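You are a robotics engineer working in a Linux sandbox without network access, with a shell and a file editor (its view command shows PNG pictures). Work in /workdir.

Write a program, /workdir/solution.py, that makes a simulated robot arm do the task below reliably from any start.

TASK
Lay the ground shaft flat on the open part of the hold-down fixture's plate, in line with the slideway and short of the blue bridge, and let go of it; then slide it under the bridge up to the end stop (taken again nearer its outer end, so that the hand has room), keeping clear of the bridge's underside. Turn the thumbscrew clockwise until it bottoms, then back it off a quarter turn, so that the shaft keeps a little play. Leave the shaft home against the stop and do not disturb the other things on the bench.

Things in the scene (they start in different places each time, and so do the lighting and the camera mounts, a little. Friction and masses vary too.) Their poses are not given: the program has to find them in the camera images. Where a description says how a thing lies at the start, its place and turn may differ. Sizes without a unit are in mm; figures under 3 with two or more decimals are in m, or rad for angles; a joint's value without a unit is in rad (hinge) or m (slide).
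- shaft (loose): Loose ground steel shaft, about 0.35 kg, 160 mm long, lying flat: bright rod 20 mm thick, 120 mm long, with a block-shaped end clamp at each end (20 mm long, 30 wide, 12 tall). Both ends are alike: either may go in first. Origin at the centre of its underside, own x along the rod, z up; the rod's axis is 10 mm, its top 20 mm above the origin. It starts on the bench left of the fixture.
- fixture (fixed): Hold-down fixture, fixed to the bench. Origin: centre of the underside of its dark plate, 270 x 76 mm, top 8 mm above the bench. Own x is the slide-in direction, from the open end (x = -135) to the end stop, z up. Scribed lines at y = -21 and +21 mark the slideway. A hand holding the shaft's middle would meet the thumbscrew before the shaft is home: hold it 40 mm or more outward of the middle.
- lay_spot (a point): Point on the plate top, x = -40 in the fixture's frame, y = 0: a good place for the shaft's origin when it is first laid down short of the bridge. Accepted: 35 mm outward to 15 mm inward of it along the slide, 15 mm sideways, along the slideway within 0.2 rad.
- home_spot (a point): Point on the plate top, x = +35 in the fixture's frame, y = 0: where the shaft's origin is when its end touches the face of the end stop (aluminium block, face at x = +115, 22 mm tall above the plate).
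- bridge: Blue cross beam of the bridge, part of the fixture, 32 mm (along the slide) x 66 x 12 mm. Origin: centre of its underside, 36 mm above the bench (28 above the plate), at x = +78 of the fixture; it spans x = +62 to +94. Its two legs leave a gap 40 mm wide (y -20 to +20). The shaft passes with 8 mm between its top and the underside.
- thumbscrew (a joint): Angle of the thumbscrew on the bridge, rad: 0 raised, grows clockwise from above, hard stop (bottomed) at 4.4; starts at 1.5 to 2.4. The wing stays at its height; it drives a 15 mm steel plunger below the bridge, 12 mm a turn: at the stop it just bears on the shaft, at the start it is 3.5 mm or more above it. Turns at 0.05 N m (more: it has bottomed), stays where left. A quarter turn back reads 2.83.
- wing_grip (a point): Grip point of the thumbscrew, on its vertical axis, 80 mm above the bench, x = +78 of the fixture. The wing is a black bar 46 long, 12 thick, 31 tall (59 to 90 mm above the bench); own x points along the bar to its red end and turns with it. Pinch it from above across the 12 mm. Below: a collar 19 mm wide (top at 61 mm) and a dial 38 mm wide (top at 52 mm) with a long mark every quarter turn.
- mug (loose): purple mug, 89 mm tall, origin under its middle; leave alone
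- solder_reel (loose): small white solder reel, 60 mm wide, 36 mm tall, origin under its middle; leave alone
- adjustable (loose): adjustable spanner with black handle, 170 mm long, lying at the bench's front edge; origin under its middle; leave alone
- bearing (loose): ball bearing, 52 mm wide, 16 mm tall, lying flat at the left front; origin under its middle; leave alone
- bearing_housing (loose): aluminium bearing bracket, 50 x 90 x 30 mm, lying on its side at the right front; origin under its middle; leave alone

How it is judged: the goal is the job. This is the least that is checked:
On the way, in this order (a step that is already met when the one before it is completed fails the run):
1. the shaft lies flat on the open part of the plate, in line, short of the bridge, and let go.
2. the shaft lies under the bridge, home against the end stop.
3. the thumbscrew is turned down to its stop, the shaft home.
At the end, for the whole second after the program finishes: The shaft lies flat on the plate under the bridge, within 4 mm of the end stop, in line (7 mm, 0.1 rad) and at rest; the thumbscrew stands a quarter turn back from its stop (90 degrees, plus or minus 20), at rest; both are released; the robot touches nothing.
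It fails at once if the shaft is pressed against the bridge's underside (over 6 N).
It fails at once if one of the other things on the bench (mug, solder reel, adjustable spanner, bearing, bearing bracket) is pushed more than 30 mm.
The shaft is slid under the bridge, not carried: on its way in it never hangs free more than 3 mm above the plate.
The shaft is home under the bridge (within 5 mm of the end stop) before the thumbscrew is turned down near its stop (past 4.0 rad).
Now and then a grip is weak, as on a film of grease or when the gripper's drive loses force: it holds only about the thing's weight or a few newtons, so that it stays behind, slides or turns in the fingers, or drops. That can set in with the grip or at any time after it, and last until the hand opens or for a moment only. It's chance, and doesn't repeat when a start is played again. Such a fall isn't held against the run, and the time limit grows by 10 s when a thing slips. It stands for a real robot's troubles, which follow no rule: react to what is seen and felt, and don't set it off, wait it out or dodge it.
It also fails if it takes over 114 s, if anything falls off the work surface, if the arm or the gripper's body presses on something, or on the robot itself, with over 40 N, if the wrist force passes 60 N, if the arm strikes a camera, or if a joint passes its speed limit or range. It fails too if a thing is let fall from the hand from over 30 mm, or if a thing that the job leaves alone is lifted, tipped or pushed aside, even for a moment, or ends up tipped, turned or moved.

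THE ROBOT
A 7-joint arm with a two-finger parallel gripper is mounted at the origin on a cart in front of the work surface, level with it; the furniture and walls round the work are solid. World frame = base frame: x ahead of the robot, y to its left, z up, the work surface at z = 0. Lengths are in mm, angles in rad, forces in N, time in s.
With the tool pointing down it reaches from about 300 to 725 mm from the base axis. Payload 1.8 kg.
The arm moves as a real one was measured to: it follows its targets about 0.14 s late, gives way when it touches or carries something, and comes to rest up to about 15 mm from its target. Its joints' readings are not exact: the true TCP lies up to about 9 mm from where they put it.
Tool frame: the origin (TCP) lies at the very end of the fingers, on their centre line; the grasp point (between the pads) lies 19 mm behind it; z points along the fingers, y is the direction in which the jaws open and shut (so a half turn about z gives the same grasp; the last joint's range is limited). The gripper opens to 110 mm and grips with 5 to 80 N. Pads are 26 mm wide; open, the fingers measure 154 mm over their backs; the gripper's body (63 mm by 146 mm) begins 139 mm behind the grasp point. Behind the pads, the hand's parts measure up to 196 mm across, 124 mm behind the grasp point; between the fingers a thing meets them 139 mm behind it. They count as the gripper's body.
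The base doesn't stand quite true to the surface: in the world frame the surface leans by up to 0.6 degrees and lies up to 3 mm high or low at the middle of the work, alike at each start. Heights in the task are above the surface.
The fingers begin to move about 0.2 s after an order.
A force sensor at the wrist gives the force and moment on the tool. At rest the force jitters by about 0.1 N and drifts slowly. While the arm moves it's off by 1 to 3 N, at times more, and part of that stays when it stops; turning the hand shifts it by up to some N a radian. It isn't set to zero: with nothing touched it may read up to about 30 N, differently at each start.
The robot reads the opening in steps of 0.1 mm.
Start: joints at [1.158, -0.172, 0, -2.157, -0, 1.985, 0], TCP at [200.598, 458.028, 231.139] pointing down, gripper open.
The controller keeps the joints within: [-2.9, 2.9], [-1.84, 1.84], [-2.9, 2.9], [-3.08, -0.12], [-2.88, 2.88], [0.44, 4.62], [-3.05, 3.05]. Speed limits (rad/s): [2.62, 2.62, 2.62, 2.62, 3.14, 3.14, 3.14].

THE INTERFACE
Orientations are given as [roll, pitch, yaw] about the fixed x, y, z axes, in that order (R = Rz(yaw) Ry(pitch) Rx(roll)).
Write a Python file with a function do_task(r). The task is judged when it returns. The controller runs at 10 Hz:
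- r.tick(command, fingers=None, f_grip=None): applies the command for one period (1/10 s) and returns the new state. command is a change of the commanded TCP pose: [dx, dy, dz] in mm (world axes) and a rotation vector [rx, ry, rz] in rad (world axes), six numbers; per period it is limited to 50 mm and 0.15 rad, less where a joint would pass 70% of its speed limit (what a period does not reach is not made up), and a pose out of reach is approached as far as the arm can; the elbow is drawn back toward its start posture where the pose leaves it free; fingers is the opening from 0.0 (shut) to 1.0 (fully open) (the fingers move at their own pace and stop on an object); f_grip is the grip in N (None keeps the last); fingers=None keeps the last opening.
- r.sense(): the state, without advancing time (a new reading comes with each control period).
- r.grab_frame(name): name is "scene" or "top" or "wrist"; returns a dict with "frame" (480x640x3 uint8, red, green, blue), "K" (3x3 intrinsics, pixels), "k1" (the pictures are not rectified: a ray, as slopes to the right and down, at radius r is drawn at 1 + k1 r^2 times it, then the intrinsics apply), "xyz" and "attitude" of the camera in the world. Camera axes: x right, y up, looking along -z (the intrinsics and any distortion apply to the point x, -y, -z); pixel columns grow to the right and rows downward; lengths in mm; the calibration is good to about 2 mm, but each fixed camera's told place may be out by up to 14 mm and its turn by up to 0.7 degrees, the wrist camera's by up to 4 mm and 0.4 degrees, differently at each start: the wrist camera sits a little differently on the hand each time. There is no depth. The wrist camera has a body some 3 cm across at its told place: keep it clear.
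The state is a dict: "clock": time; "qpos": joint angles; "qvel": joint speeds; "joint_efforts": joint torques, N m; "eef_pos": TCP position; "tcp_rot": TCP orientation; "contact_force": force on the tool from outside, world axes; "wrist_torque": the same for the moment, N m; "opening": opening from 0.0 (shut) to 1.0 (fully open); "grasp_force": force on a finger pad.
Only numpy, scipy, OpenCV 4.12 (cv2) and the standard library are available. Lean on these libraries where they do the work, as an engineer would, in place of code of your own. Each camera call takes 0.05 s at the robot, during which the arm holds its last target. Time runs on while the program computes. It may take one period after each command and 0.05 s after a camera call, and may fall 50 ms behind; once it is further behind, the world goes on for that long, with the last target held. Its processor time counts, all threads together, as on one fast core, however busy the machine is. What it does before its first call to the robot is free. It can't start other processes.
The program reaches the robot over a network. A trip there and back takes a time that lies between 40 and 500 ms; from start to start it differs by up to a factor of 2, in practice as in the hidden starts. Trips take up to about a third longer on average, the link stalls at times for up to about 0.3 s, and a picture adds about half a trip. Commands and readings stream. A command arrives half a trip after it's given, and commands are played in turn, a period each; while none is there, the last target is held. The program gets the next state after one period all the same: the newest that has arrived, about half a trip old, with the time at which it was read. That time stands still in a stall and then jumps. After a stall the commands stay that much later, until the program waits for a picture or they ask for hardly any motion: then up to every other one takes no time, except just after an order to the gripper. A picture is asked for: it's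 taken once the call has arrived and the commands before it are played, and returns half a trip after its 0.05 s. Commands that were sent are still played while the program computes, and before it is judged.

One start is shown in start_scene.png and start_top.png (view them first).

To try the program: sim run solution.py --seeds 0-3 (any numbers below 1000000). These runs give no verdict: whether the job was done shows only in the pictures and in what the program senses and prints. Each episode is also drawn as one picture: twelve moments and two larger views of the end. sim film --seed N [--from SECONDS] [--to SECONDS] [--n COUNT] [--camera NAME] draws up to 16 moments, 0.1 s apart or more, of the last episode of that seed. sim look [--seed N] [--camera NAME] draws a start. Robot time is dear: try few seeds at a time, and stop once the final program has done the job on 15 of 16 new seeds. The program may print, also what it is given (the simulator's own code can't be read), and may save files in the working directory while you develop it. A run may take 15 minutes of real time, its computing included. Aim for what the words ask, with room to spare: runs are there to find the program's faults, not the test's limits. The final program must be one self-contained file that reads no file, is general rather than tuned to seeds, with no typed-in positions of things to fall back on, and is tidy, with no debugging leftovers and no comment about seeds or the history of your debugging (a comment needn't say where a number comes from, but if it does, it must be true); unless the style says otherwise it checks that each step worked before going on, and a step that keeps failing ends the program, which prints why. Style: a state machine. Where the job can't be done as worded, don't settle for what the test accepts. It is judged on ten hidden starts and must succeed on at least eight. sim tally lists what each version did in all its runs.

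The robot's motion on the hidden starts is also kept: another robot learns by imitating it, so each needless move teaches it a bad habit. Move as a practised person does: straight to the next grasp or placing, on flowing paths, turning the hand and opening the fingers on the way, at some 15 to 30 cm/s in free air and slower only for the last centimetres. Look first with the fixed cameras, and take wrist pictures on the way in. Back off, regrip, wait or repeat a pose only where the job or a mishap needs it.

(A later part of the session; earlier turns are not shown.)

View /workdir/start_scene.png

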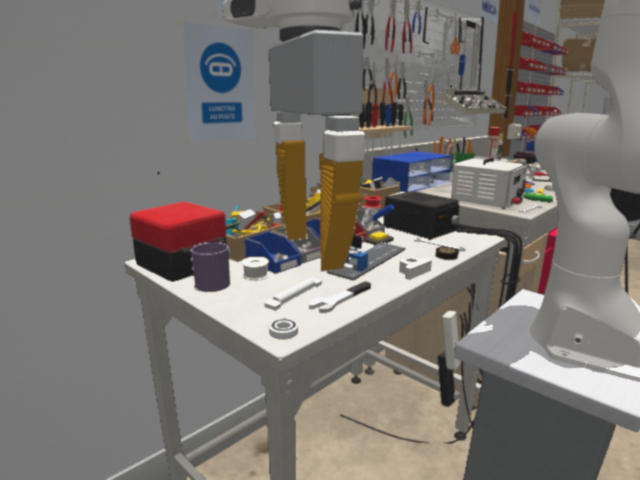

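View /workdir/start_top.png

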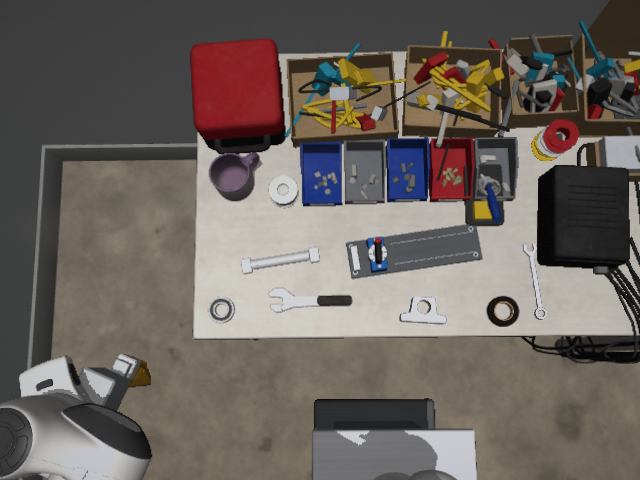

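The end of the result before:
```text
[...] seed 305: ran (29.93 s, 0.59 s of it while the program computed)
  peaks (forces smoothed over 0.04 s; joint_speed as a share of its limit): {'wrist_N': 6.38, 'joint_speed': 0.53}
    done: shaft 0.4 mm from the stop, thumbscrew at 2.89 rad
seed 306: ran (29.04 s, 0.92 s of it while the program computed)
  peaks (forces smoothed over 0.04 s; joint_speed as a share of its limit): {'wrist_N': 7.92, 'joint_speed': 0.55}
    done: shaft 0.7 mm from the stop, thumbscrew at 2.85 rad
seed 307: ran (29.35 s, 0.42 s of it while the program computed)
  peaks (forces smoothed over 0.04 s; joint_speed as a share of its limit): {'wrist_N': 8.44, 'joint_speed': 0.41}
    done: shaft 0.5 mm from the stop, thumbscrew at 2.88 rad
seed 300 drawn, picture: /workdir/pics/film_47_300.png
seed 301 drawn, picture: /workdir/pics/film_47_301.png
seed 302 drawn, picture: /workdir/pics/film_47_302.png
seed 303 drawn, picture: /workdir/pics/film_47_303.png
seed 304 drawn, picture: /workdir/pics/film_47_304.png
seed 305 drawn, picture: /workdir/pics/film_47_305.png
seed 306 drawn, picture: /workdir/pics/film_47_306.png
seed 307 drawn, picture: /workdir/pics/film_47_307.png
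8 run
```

```bash
cd /workdir && sed -n '/^seed 301: ran/,/^seed 303: ran/p' f5.txt; sim film --seed 302 --from 4 --to 22 --n 16 --camera wrist
```

View /workdir/pics/film_47_302.png

```text
seed 301: ran (33.72 s, 0.84 s of it while the program computed)
  peaks (forces smoothed over 0.04 s; joint_speed as a share of its limit): {'wrist_N': 7.6, 'joint_speed': 0.58}
  printed:
      0.2 s  survey
      0.5 s  approach
      3.0 s  pick
      5.0 s  carry
             the shaft slipped out of the hand
      5.5 s  search
      7.5 s  approach
      8.3 s  pick
     10.4 s  carry
     12.9 s  lay
     15.1 s  check_laid
     15.9 s  regrip
     16.6 s  slide
     19.3 s  check_home
     20.1 s  take_wing
     24.0 s  tighten
     28.4 s  back_off
     30.7 s  check_screw
    done: shaft 0.2 mm from the stop, thumbscrew at 2.91 rad
seed 302: ran (28.11 s, 1.09 s of it while the program computed)
  peaks (forces smoothed over 0.04 s; joint_speed as a share of its limit): {'wrist_N': 8.06, 'joint_speed': 0.57}
  printed:
      0.3 s  survey
      0.6 s  approach
      3.2 s  pick
      5.3 s  carry
             the shaft slipped out of the hand
      5.9 s  search
      8.1 s  approach
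      9.0 s  pick
     11.3 s  carry
     13.7 s  lay
     16.1 s  check_laid
     17.1 s  regrip
             the fingers did not shut on the rod
     17.9 s  check_home
             the shaft is not home, 73.6 mm short
     18.8 s  regrip
             the fingers did not shut on the rod
     19.6 s  check_home
             the shaft is not home, 73.5 mm short
     20.6 s  regrip
             the fingers did not shut on the rod
     21.4 s  check_home
             the shaft is not home, 73.6 mm short
     22.5 s  regrip
             the fingers did not shut on the rod
     23.3 s  check_home
             the shaft is not home, 73.7 mm short
     24.3 s  regrip
             the fingers did not shut on the rod
     25.6 s  check_home
             the shaft is not home, 73.5 mm short
    stopped: step 'regrip' keeps failing: the shaft is not home, 73.5 mm short
seed 303: ran (27.84 s, 0.52 s of it while the program computed)
picture: /workdir/pics/part_2_302.png
```

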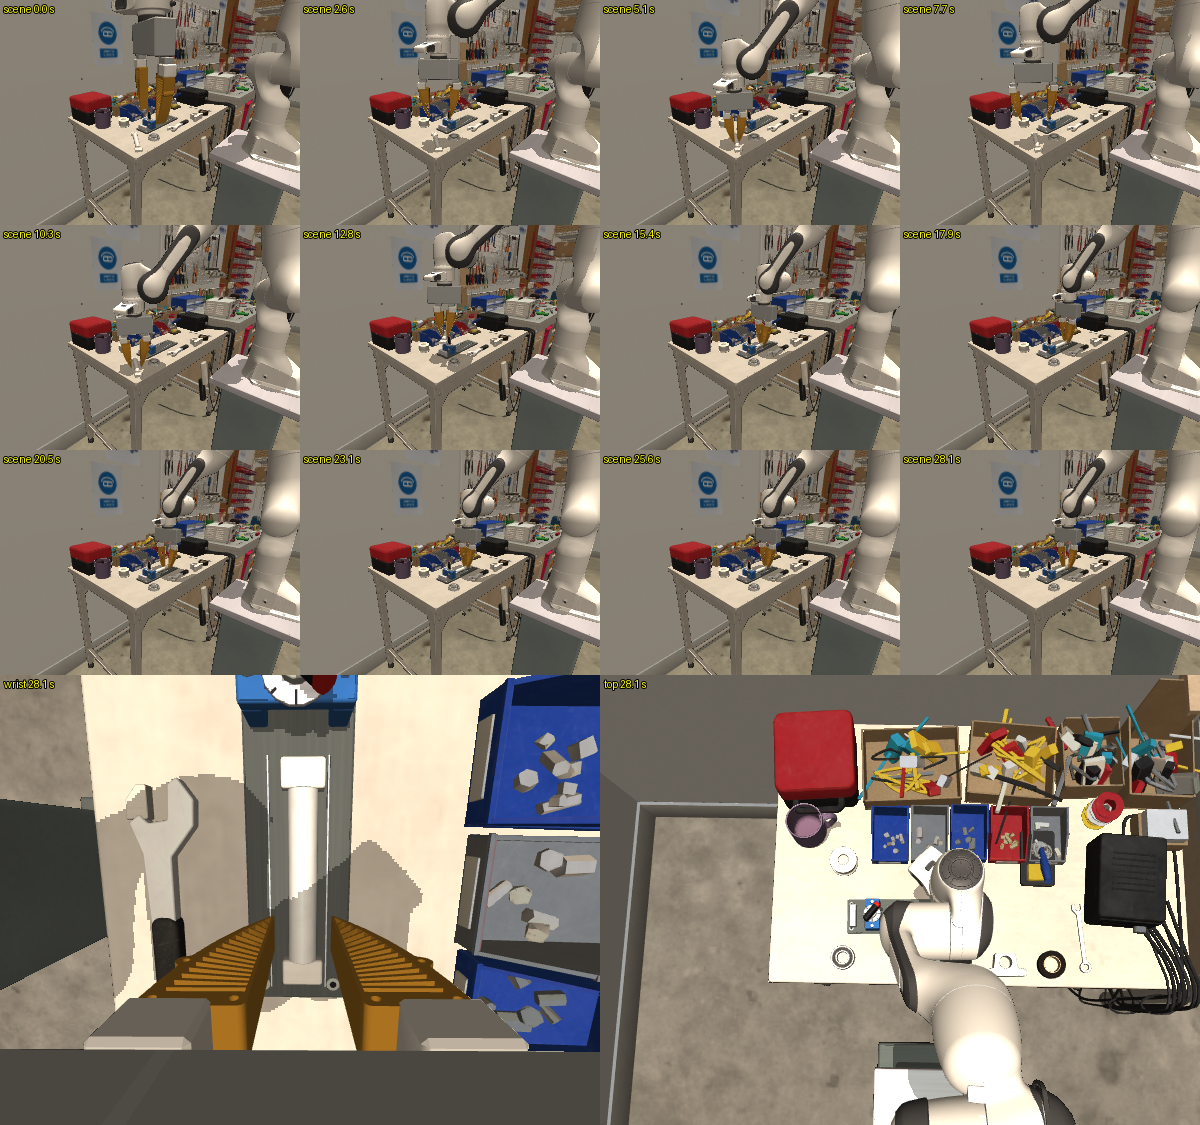

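View /workdir/pics/part_2_302.png

```bash
cd /workdir && cat src/z_dev.py show.py; sim run dev.py --seeds 302 | tee f6.txt
```

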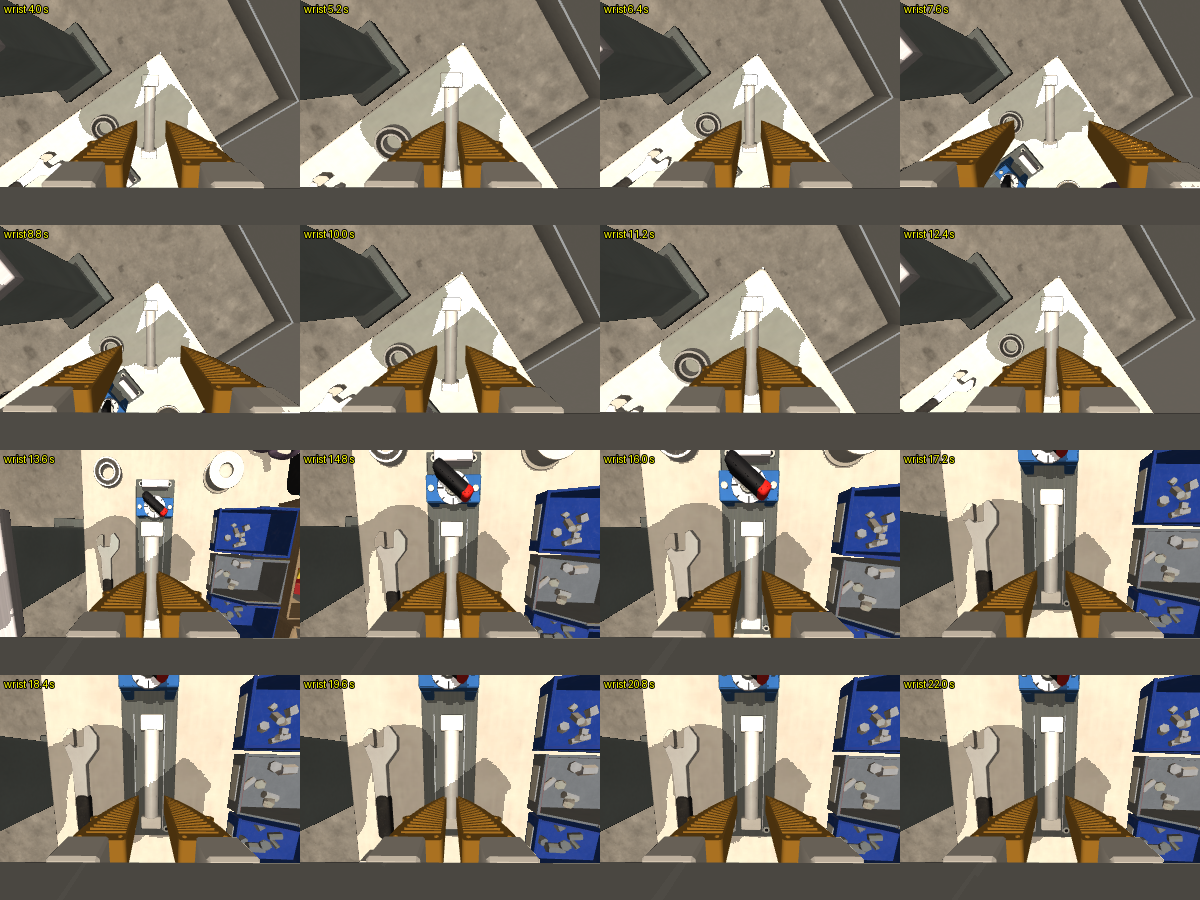

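```text


import pickle as _pk, time as _tm, os as _os
_real=do_task; _L=dict(ticks=[],pics=[],fits=[],notes=[])
_f0=View.fit
def _fit(self,model,*a,**k):
    p,s=_f0(self,model,*a,**k); _L['fits'].append((len(_L['pics'])-1,self.project(to_world(p,model.points)),p.copy(),s)); return p,s
View.fit=_fit
_s0=Arm.step
def _step(self,t):
    _s0(self,t); _L['ticks'].append((self.target.copy(),self.state,self.offset+self.trim))
Arm.step=_step
_p0=Arm.picture
def _pic(self,n):
    f=_p0(self,n); _L['pics'].append((len(_L['ticks']),n,f,self.state)); return f
Arm.picture=_pic
_pr=print
def print(*a):
    _L['notes'].append((len(_L['ticks']),' '.join(map(str,a)))); _pr(*a)
def do_task(r):
    try: _real(r)
    finally:
        n='d/r_%d.pkl'%(_tm.time()*10%1e7); _pk.dump(_L,open(n,'wb')); _pr(n, 'shares',[round(float(f[3]),2) for f in _L['fits']])
import pickle,sys,numpy as np,cv2
np.set_printoptions(precision=1,suppress=True,linewidth=200)
L=pickle.load(open(sys.argv[1],'rb'))
a,b=(float(sys.argv[2]),float(sys.argv[3])) if len(sys.argv)>3 else (0,0)
for i,(t,s,o) in enumerate(L['ticks']):
    if not a<=s['clock']<b: continue
    for k,n in L['notes']:
        if k==i: print('##',n)
    y=(s['tcp_rot'][2]-t[3]+np.pi)%(2*np.pi)-np.pi
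    print('%.2f'%s['clock'],t[:3],'%.2f'%t[3],'e',s['eef_pos']-t[:3],'%.0f'%(y*1e3),'o',o[:3],'F',s['contact_force'],'Mz %.2f gap %.1f gf %.1f'%(s['wrist_torque'][2],s['opening']*110,s['grasp_force']))
np.set_printoptions(precision=3)
for k,px,p,s in L['fits']: print(k,L['pics'][k][1],p,'%.2f'%s)
ims=[]
for k,(i,n,f,s) in enumerate(L['pics']):
    if k==0: continue
    im=cv2.resize((255*(f['frame'][:420,140:500,::-1]/255)**.7).astype('u1'),None,fx=1.7,fy=1.7,interpolation=cv2.INTER_CUBIC)
    for kk,px,p,sh in L['fits']:
        if kk==k:
            for q in px: cv2.circle(im,tuple(np.round((q-[140,0]+.5)*1.7-.5).astype(int).tolist()),1,(0,255,0),-1)
    cv2.putText(im,'%d t=%.1f'%(k,s['clock']),(5,20),0,.7,(0,255,255),2);ims.append(im)
while len(ims)%3: ims.append(ims[0]*0)
cv2.imwrite('m.png',np.vstack([np.hstack(ims[i:i+3]) for i in range(0,len(ims),3)]))
seed 302: ran (28.09 s, 0.6 s of it while the program computed)
  peaks (forces smoothed over 0.04 s; joint_speed as a share of its limit): {'wrist_N': 10.72, 'joint_speed': 0.57}
  printed:
      0.3 s  survey
      0.6 s  approach
      3.2 s  pick
      5.7 s  carry
      8.1 s  lay
      9.9 s  check_laid
     10.9 s  regrip
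     11.7 s  slide
     14.4 s  check_home
     15.3 s  take_wing
     18.5 s  tighten
     22.3 s  back_off
     24.7 s  check_screw
    done: shaft 0.2 mm from the stop, thumbscrew at 2.87 rad
    d/r_2199714.pkl shares [1.0, 0.99, 0.74, 0.93, 0.93, 1.0, 0.8, 1.0, 0.92, 0.93]
seed 302 drawn, picture: /workdir/pics/film_48_302.png
1 run
```

```bash
cd /workdir && python3 show.py d/r_2199714.pkl 4 12.2 | cut -c1-170; python3 - <<'E'
import pickle,cv2,numpy as np
L=pickle.load(open('d/r_2199714.pkl','rb'))
a=L['pics'][4][2]['frame'][...,::-1];b=cv2.resize(cv2.imread('pics/film_47_302.png')[675:,:600],(640,480))
c=cv2.imread('pics/part_2_302.png');c=cv2.resize(c[675:,300:600],(640,480))
cv2.imwrite('m.png',np.hstack([cv2.resize(i[:400,230:420],None,fx=2.5,fy=2.5,interpolation=cv2.INTER_CUBIC) for i in (a,b,c)]))
E
```

View /workdir/m.png

```text
4.08 [424.2 321.2  18.3] 2.53 e [-0.4  2.4 47.6] 13 o [-0.4  2.3 -5.4] F [-4.2  4.4  0.2] Mz 0.03 gap 42.0 gf 0.0
4.18 [424.2 321.2  12.9] 2.53 e [-0.   1.1 34.9] 8 o [-0.5  2.  -5.4] F [-2.9  5.6  2.4] Mz 0.03 gap 42.0 gf 0.0
4.28 [424.2 321.2  11.2] 2.53 e [ 0.2 -0.1 21.1] 5 o [-0.5  1.6 -5.4] F [-2.6  5.4  1.4] Mz 0.04 gap 42.0 gf 0.0
4.38 [424.2 321.2  11.2] 2.53 e [ 0.2 -1.2  9.8] 2 o [-4.3 -0.4  1.9] F [-3.3  5.5  0.8] Mz 0.03 gap 42.0 gf 0.0
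4.47 [424.2 321.2  11.2] 2.53 e [ 0.6 -1.2  2.8] 0 o [-5.5  0.   3.4] F [-2.5  5.5  1. ] Mz 0.04 gap 42.0 gf 0.0
4.58 [424.2 321.2  11.2] 2.53 e [ 0.6 -1.3 -1.7] 1 o [-5.7  0.1  3.7] F [-3.4  5.7  0.4] Mz 0.03 gap 42.0 gf 0.0
4.67 [424.2 321.2  11.2] 2.53 e [ 0.3 -1.1 -2.5] 1 o [-5.8  0.2  4. ] F [-2.7  5.6  1.3] Mz 0.03 gap 42.0 gf 0.0
4.78 [424.2 321.2  11.2] 2.53 e [ 0.2 -0.6 -2.8] 1 o [-5.6 -0.1  4.3] F [-3.   5.2  1.8] Mz 0.04 gap 42.0 gf 0.0
4.88 [424.2 321.2  11.2] 2.53 e [ 0.1 -0.3 -3.1] 0 o [-6.1 -1.4  4.8] F [-2.6  5.   1.8] Mz 0.04 gap 42.0 gf 0.0
4.98 [424.2 321.2  11.2] 2.53 e [ 0.1  0.  -3.2] 0 o [-6.4 -2.5  5.3] F [-2.8  5.3  1.6] Mz 0.04 gap 42.0 gf 0.0
5.08 [424.2 321.2  11.2] 2.53 e [ 0.   0.3 -3.1] -0 o [-6.4 -3.3  5.5] F [-2.9  5.5  1.4] Mz 0.04 gap 42.0 gf 0.0
5.17 [424.2 321.2  11.2] 2.53 e [-0.   0.5 -2.9] -1 o [-6.2 -3.9  5.5] F [-2.8  5.4  1.6] Mz 0.04 gap 42.0 gf 0.0
5.28 [424.2 321.2  11.2] 2.53 e [-0.1  0.8 -2.6] -1 o [-6.  -4.3  5.6] F [-2.4  5.4  1.9] Mz 0.04 gap 42.0 gf 0.0
5.38 [424.2 321.2  11.2] 2.53 e [-0.2  1.  -2.3] -1 o [-5.8 -4.7  5.6] F [-2.7  5.4  1.7] Mz 0.03 gap 42.0 gf 0.0
5.47 [424.2 321.2  11.2] 2.53 e [-0.4  1.2 -2.2] -1 o [-5.5 -5.   5.6] F [-2.9  5.4  1.6] Mz 0.03 gap 30.5 gf 0.0
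5.58 [424.2 321.2  11.2] 2.53 e [-0.9  0.9 -2.3] 0 o [-5.4 -5.2  5.6] F [-2.8  5.4  1.8] Mz 0.01 gap 16.5 gf 50.0
5.67 [424.2 321.2  11.2] 2.53 e [-0.9  0.9 -2.3] 1 o [-4.5 -4.7  5.6] F [-2.7  5.7  1.6] Mz 0.00 gap 16.5 gf 50.0
##   5.7 s  carry
5.78 [423.3 322.1  13.2] 2.53 e [-0.  -0.  -4.2] 0 o [-2.1 -2.4 10.9] F [-2.4  5.9  1.4] Mz 0.00 gap 16.5 gf 50.0
5.87 [423.3 322.1  25.1] 2.53 e [ -0.   -0.  -16.1] 1 o [ 1.1  0.  12.5] F [-2.6  5.7  1.2] Mz 0.00 gap 16.5 gf 50.0
5.98 [423.3 322.1  43. ] 2.53 e [  0.  -0. -34.] 1 o [ 1.8  0.5 12.8] F [-2.8  5.5 -1.6] Mz 0.02 gap 16.5 gf 50.0
6.08 [423.3 322.1  64.4] 2.53 e [ -0.3  -0.2 -54.7] 3 o [ 1.9  0.6 12.9] F [-2.5  4.8 -4.2] Mz 0.03 gap 16.5 gf 50.0
6.18 [423.3 322.1  85.9] 2.53 e [ -1.8  -0.7 -71.2] 4 o [ 2.   0.6 12.9] F [-2.5  4.7 -5.7] Mz 0.03 gap 16.5 gf 50.0
6.28 [423.7 320.5 104.6] 2.52 e [ -2.5   1.7 -78.8] 11 o [ 1.8 -0.8 12.8] F [-2.4  4.8 -5.6] Mz 0.04 gap 16.5 gf 50.0
6.38 [425.6 312.8 117.6] 2.50 e [ -3.4  11.3 -72.1] 39 o [-0.6 -4.7 12. ] F [-3.8  5.6 -4.3] Mz 0.04 gap 16.5 gf 50.0
6.48 [429.  299.1 123.1] 2.45 e [ -5.6  26.4 -56.3] 88 o [-2.  -3.6 11.5] F [-1.5  6.6 -2.6] Mz 0.04 gap 16.5 gf 50.0
6.58 [433.8 280.  123.2] 2.38 e [ -9.4  44.9 -36. ] 151 o [-0.6 -2.4 10.8] F [-2.   5.5 -2.6] Mz 0.03 gap 16.5 gf 50.0
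6.68 [439.6 256.6 123.2] 2.29 e [-14.   62.9 -19.8] 216 o [ 1.1 -4.5 10.5] F [-3.8  6.  -1.5] Mz 0.03 gap 16.5 gf 50.0
6.78 [446.3 229.9 123.2] 2.20 e [-17.4  80.5  -9.8] 277 o [ 1.3 -4.9 10.3] F [-5.   7.6 -1.3] Mz 0.04 gap 16.5 gf 50.0
6.88 [453.4 201.4 123.2] 2.10 e [-18.5  92.5  -5.1] 318 o [ 1.1 -5.  10.4] F [-3.8  6.1 -2.6] Mz 0.02 gap 16.5 gf 50.0
6.98 [460.7 172.4 123.2] 1.99 e [-19.3  99.   -4.2] 350 o [ 0.8 -5.1 10.6] F [-3.5  8.5 -1.4] Mz 0.02 gap 16.5 gf 50.0
7.08 [467.6 144.3 123.2] 1.89 e [-19.9 102.6  -4.1] 373 o [ 0.1 -5.3 10.8] F [-2.5  7.1 -3.7] Mz 0.01 gap 16.5 gf 50.0
7.17 [474.1 118.6 123.2] 1.80 e [-19.6  99.4  -4.2] 370 o [-0.9 -5.6 11.2] F [-3.1  4.2 -2.6] Mz 0.01 gap 16.5 gf 50.0
7.28 [479.5  96.6 123.2] 1.72 e [-18.1  89.2  -4. ] 340 o [-2.2 -5.9 11.6] F [-2.9  9.  -1.1] Mz 0.00 gap 16.5 gf 50.0
7.38 [483.8  79.4 123.2] 1.66 e [-16.5  77.2  -3.5] 302 o [-3.5 -6.  11.9] F [-3.4  5.2 -4.6] Mz -0.00 gap 16.5 gf 50.0
7.48 [486.7  67.7 123.2] 1.62 e [-14.   61.6  -3. ] 248 o [-4.7 -6.  12.3] F [-2.2  5.4 -5.3] Mz -0.02 gap 16.5 gf 50.0
7.58 [488.1  62.3 123.2] 1.60 e [-11.1  44.9  -2.5] 188 o [-5.4 -4.8 12.5] F [-3.7  6.  -2.6] Mz -0.02 gap 16.5 gf 50.0
7.68 [488.2  61.9 123.2] 1.60 e [-7.2 23.9 -2.2] 111 o [-4.  -1.3 13.8] F [-1.7  3.3 -3. ] Mz -0.03 gap 16.5 gf 50.0
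##   8.1 s  lay
8.24 [488.3  61.5 118.5] 1.60 e [-3.9  2.6  2.6] 1 o [1.2 2.3 6. ] F [-2.7  5.3 -3.1] Mz -0.03 gap 16.5 gf 50.0
8.34 [488.5  60.3 105.5] 1.60 e [-4.2  4.2 15.6] 1 o [2.5 2.7 4.5] F [-2.5  5.5 -3.1] Mz -0.02 gap 16.5 gf 50.0
8.43 [488.9  58.7  87.1] 1.60 e [-4.5  5.8 34. ] 2 o [3.  2.5 4.3] F [-2.3  5.6 -2.8] Mz -0.02 gap 16.5 gf 50.0
8.54 [489.3  57.   66.8] 1.60 e [-4.3  6.7 51.5] -0 o [3.3 1.6 4.3] F [-2.6  5.3 -1.4] Mz -0.02 gap 16.5 gf 50.0
8.63 [489.6  55.5  47.3] 1.60 e [-3.1  7.4 62.5] -1 o [3.6 1.6 4.3] F [-3.3  3.8 -0.3] Mz -0.03 gap 16.5 gf 50.0
8.74 [489.7  54.7  32.9] 1.60 e [-2.6  6.1 60.4] -1 o [3.7 1.8 4.3] F [-2.7  5.1 -1.9] Mz -0.03 gap 16.5 gf 50.0
8.84 [489.8  54.6  25.6] 1.60 e [-2.7  3.6 49.1] -1 o [3.7 2.4 4.2] F [-3.5  6.2 -3.6] Mz -0.02 gap 16.5 gf 50.0
8.94 [489.8  54.6  19.9] 1.60 e [-2.9  1.3 36. ] -1 o [8.1 2.6 5.7] F [-1.6  6.3 -3.9] Mz -0.03 gap 16.5 gf 50.0
9.03 [489.8  54.6  15.5] 1.60 e [-3.2 -0.2 26.8] -1 o [9.6 2.6 5.9] F [-2.3  4.2 -4.3] Mz -0.02 gap 16.5 gf 50.0
9.12 [489.8  54.6  13.4] 1.60 e [-3.4 -0.9 17.4] -1 o [10.1  2.1  5.8] F [-2.2  5.  -3.4] Mz -0.03 gap 16.5 gf 50.0
9.24 [489.8  54.6  13.2] 1.60 e [-2.6 -0.3  8.6] -1 o [10.4  1.5  5.6] F [-2.3  4.3 -3.1] Mz -0.03 gap 16.5 gf 50.0
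9.33 [489.8  54.6  11.7] 1.60 e [-2.  -0.   5.2] -0 o [8.9 1.8 5.1] F [-8.4  4.  19.7] Mz -0.05 gap 16.5 gf 50.0
9.43 [487.8  54.6  17. ] 1.60 e [2.2 0.5 0.7] 0 o [-1.3  1.7  7.1] F [-2.2  5.4 -1.9] Mz -0.01 gap 16.5 gf 50.0
9.53 [487.8  54.6  17. ] 1.60 e [2.6 0.5 0.1] -0 o [-3.5  1.2  7.5] F [-4.8  5.3  6.4] Mz -0.03 gap 16.5 gf 50.0
9.63 [487.8  54.6  17. ] 1.60 e [3.1 0.5 0.1] -0 o [-4.3  0.7  7.6] F [-3.3  5.6  1.6] Mz -0.01 gap 16.5 gf 50.0
9.72 [487.8  54.6  17. ] 1.60 e [3.  0.5 0.1] -0 o [-5.3  0.   7.9] F [-2.3  5.3  0.9] Mz -0.00 gap 16.5 gf 50.0
9.82 [487.8  54.6  17. ] 1.60 e [2.8 0.5 0.2] -1 o [-5.7 -0.4  7.9] F [-2.3  5.3  1.8] Mz -0.03 gap 30.3 gf 0.0
9.94 [487.8  54.6  17. ] 1.60 e [1.7 0.4 0.3] -1 o [-6.  -0.7  8. ] F [-2.5  5.3  1.5] Mz -0.03 gap 41.0 gf 0.0
##   9.9 s  check_laid
10.03 [488.   51.3  17. ] 1.60 e [0.6 3.7 0.3] -2 o [-5.8 -2.8  8. ] F [-2.9  5.   2. ] Mz -0.03 gap 41.8 gf 0.0
10.13 [488.6  42.4  17.1] 1.60 e [-0.7 12.7  0.4] -2 o [-5.8 -2.8  7.9] F [-2.4  5.3  1.3] Mz -0.02 gap 42.0 gf 0.0
10.22 [489.4  30.8  17.2] 1.60 e [-1.8 24.5  0.4] -2 o [-5.8 -2.8  7.9] F [-2.6  5.6  1.6] Mz -0.02 gap 42.0 gf 0.0
10.33 [490.1  19.9  17.3] 1.60 e [-2.6 33.   0.4] -3 o [-5.  -3.4  6.2] F [-2.8  6.2  1.6] Mz -0.02 gap 42.0 gf 0.0
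10.44 [490.6  13.1  17.4] 1.60 e [-2.5 32.2  0.3] -2 o [-1.8 -4.4  3.2] F [-2.5  6.4  1.8] Mz -0.02 gap 42.0 gf 0.0
10.54 [490.6  12.   17.4] 1.60 e [-1.7 23.   0.3] -2 o [ 1.5 -4.1  1. ] F [-3.   6.2  1.9] Mz -0.02 gap 42.0 gf 0.0
##  10.9 s  regrip
11.06 [490.6  12.   17.4] 1.60 e [-0.7  1.9  0.3] -3 o [ 2.6 -3.2  0.7] F [-2.6  5.   1.6] Mz -0.02 gap 42.0 gf 0.0
11.17 [490.6  12.   17.4] 1.60 e [-0.7  2.2  0.3] -2 o [ 2.7 -2.9  0.8] F [-2.6  5.2  1.3] Mz -0.03 gap 42.0 gf 0.0
11.24 [490.6  12.   17.4] 1.60 e [-0.7  2.2  0.3] -2 o [ 2.7 -2.9  0.8] F [-2.6  5.   1.7] Mz -0.02 gap 42.0 gf 0.0
11.35 [490.6  12.   17.4] 1.60 e [-0.7  2.2  0.3] -2 o [ 2.8 -3.3  0.7] F [-2.6  5.1  1.5] Mz -0.03 gap 42.0 gf 0.0
11.47 [490.6  12.   17.4] 1.60 e [-0.6  2.   0.3] -2 o [ 3.  -3.8  0.6] F [ 1.2  4.7 -0.2] Mz -0.04 gap 19.3 gf 1.7
11.57 [490.6  12.   17.4] 1.60 e [-0.4  1.9  0.4] -1 o [ 2.9 -3.5  0.7] F [-3.2  5.4  2.7] Mz -0.03 gap 16.5 gf 50.0
11.65 [490.6  12.   17.4] 1.60 e [-0.4  1.9  0.3] -1 o [ 2.5 -3.4  0.8] F [-3.4  5.4  3.8] Mz -0.04 gap 16.5 gf 50.0
##  11.7 s  slide
11.76 [490.2  13.8  17.6] 1.60 e [0.1 0.  0.1] -0 o [ 0.5 -2.5  2. ] F [-3.5  5.6  3.7] Mz -0.03 gap 14.1 gf 50.0
11.87 [490.1  14.   17.4] 1.60 e [ 0.2 -0.2  0.3] -1 o [ 0.3 -2.5  1.4] F [-3.8  5.3  4.3] Mz -0.03 gap 14.1 gf 50.0
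11.97 [490.   15.2  17.2] 1.60 e [ 0.2 -1.4  0.4] -2 o [-0.2 -1.9  2.3] F [-3.9  4.9  5.1] Mz -0.06 gap 14.1 gf 50.0
12.06 [489.9  17.7  17.2] 1.60 e [ 0.3 -3.8  0.4] -1 o [-0.7 -1.5  3.4] F [-3.2  4.5  4.9] Mz -0.08 gap 14.1 gf 50.0
12.16 [489.8  21.3  17.2] 1.60 e [ 0.4 -7.4  0.4] -1 o [-0.8 -1.2  3.6] F [-3.   4.1  5.5] Mz -0.09 gap 14.1 gf 50.0
0 wrist [200.724 453.921 230.125   1.153   0.     -3.141] 1.00
1 top [498.44   85.112  -0.004   1.6    -0.     -0.   ] 0.99
2 wrist [424.184 321.176   7.226   2.528   0.      0.   ] 0.74
3 wrist [488.701  94.559   5.523   1.598  -0.001  -0.003] 0.93
4 wrist [487.95   94.103   5.171   1.598   0.004  -0.007] 0.93
4 wrist [490.806  54.281  13.314   1.597   0.004  -0.007] 1.00
5 wrist [487.751  94.519   5.414   1.597   0.005  -0.008] 0.80
5 wrist [487.508 129.843  13.241   1.593   0.005  -0.008] 1.00
6 wrist [488.257  95.787   4.987   1.599  -0.003  -0.009] 0.92
6 wrist [487.911 130.59   13.103   1.592  -0.003  -0.009] 0.93
```

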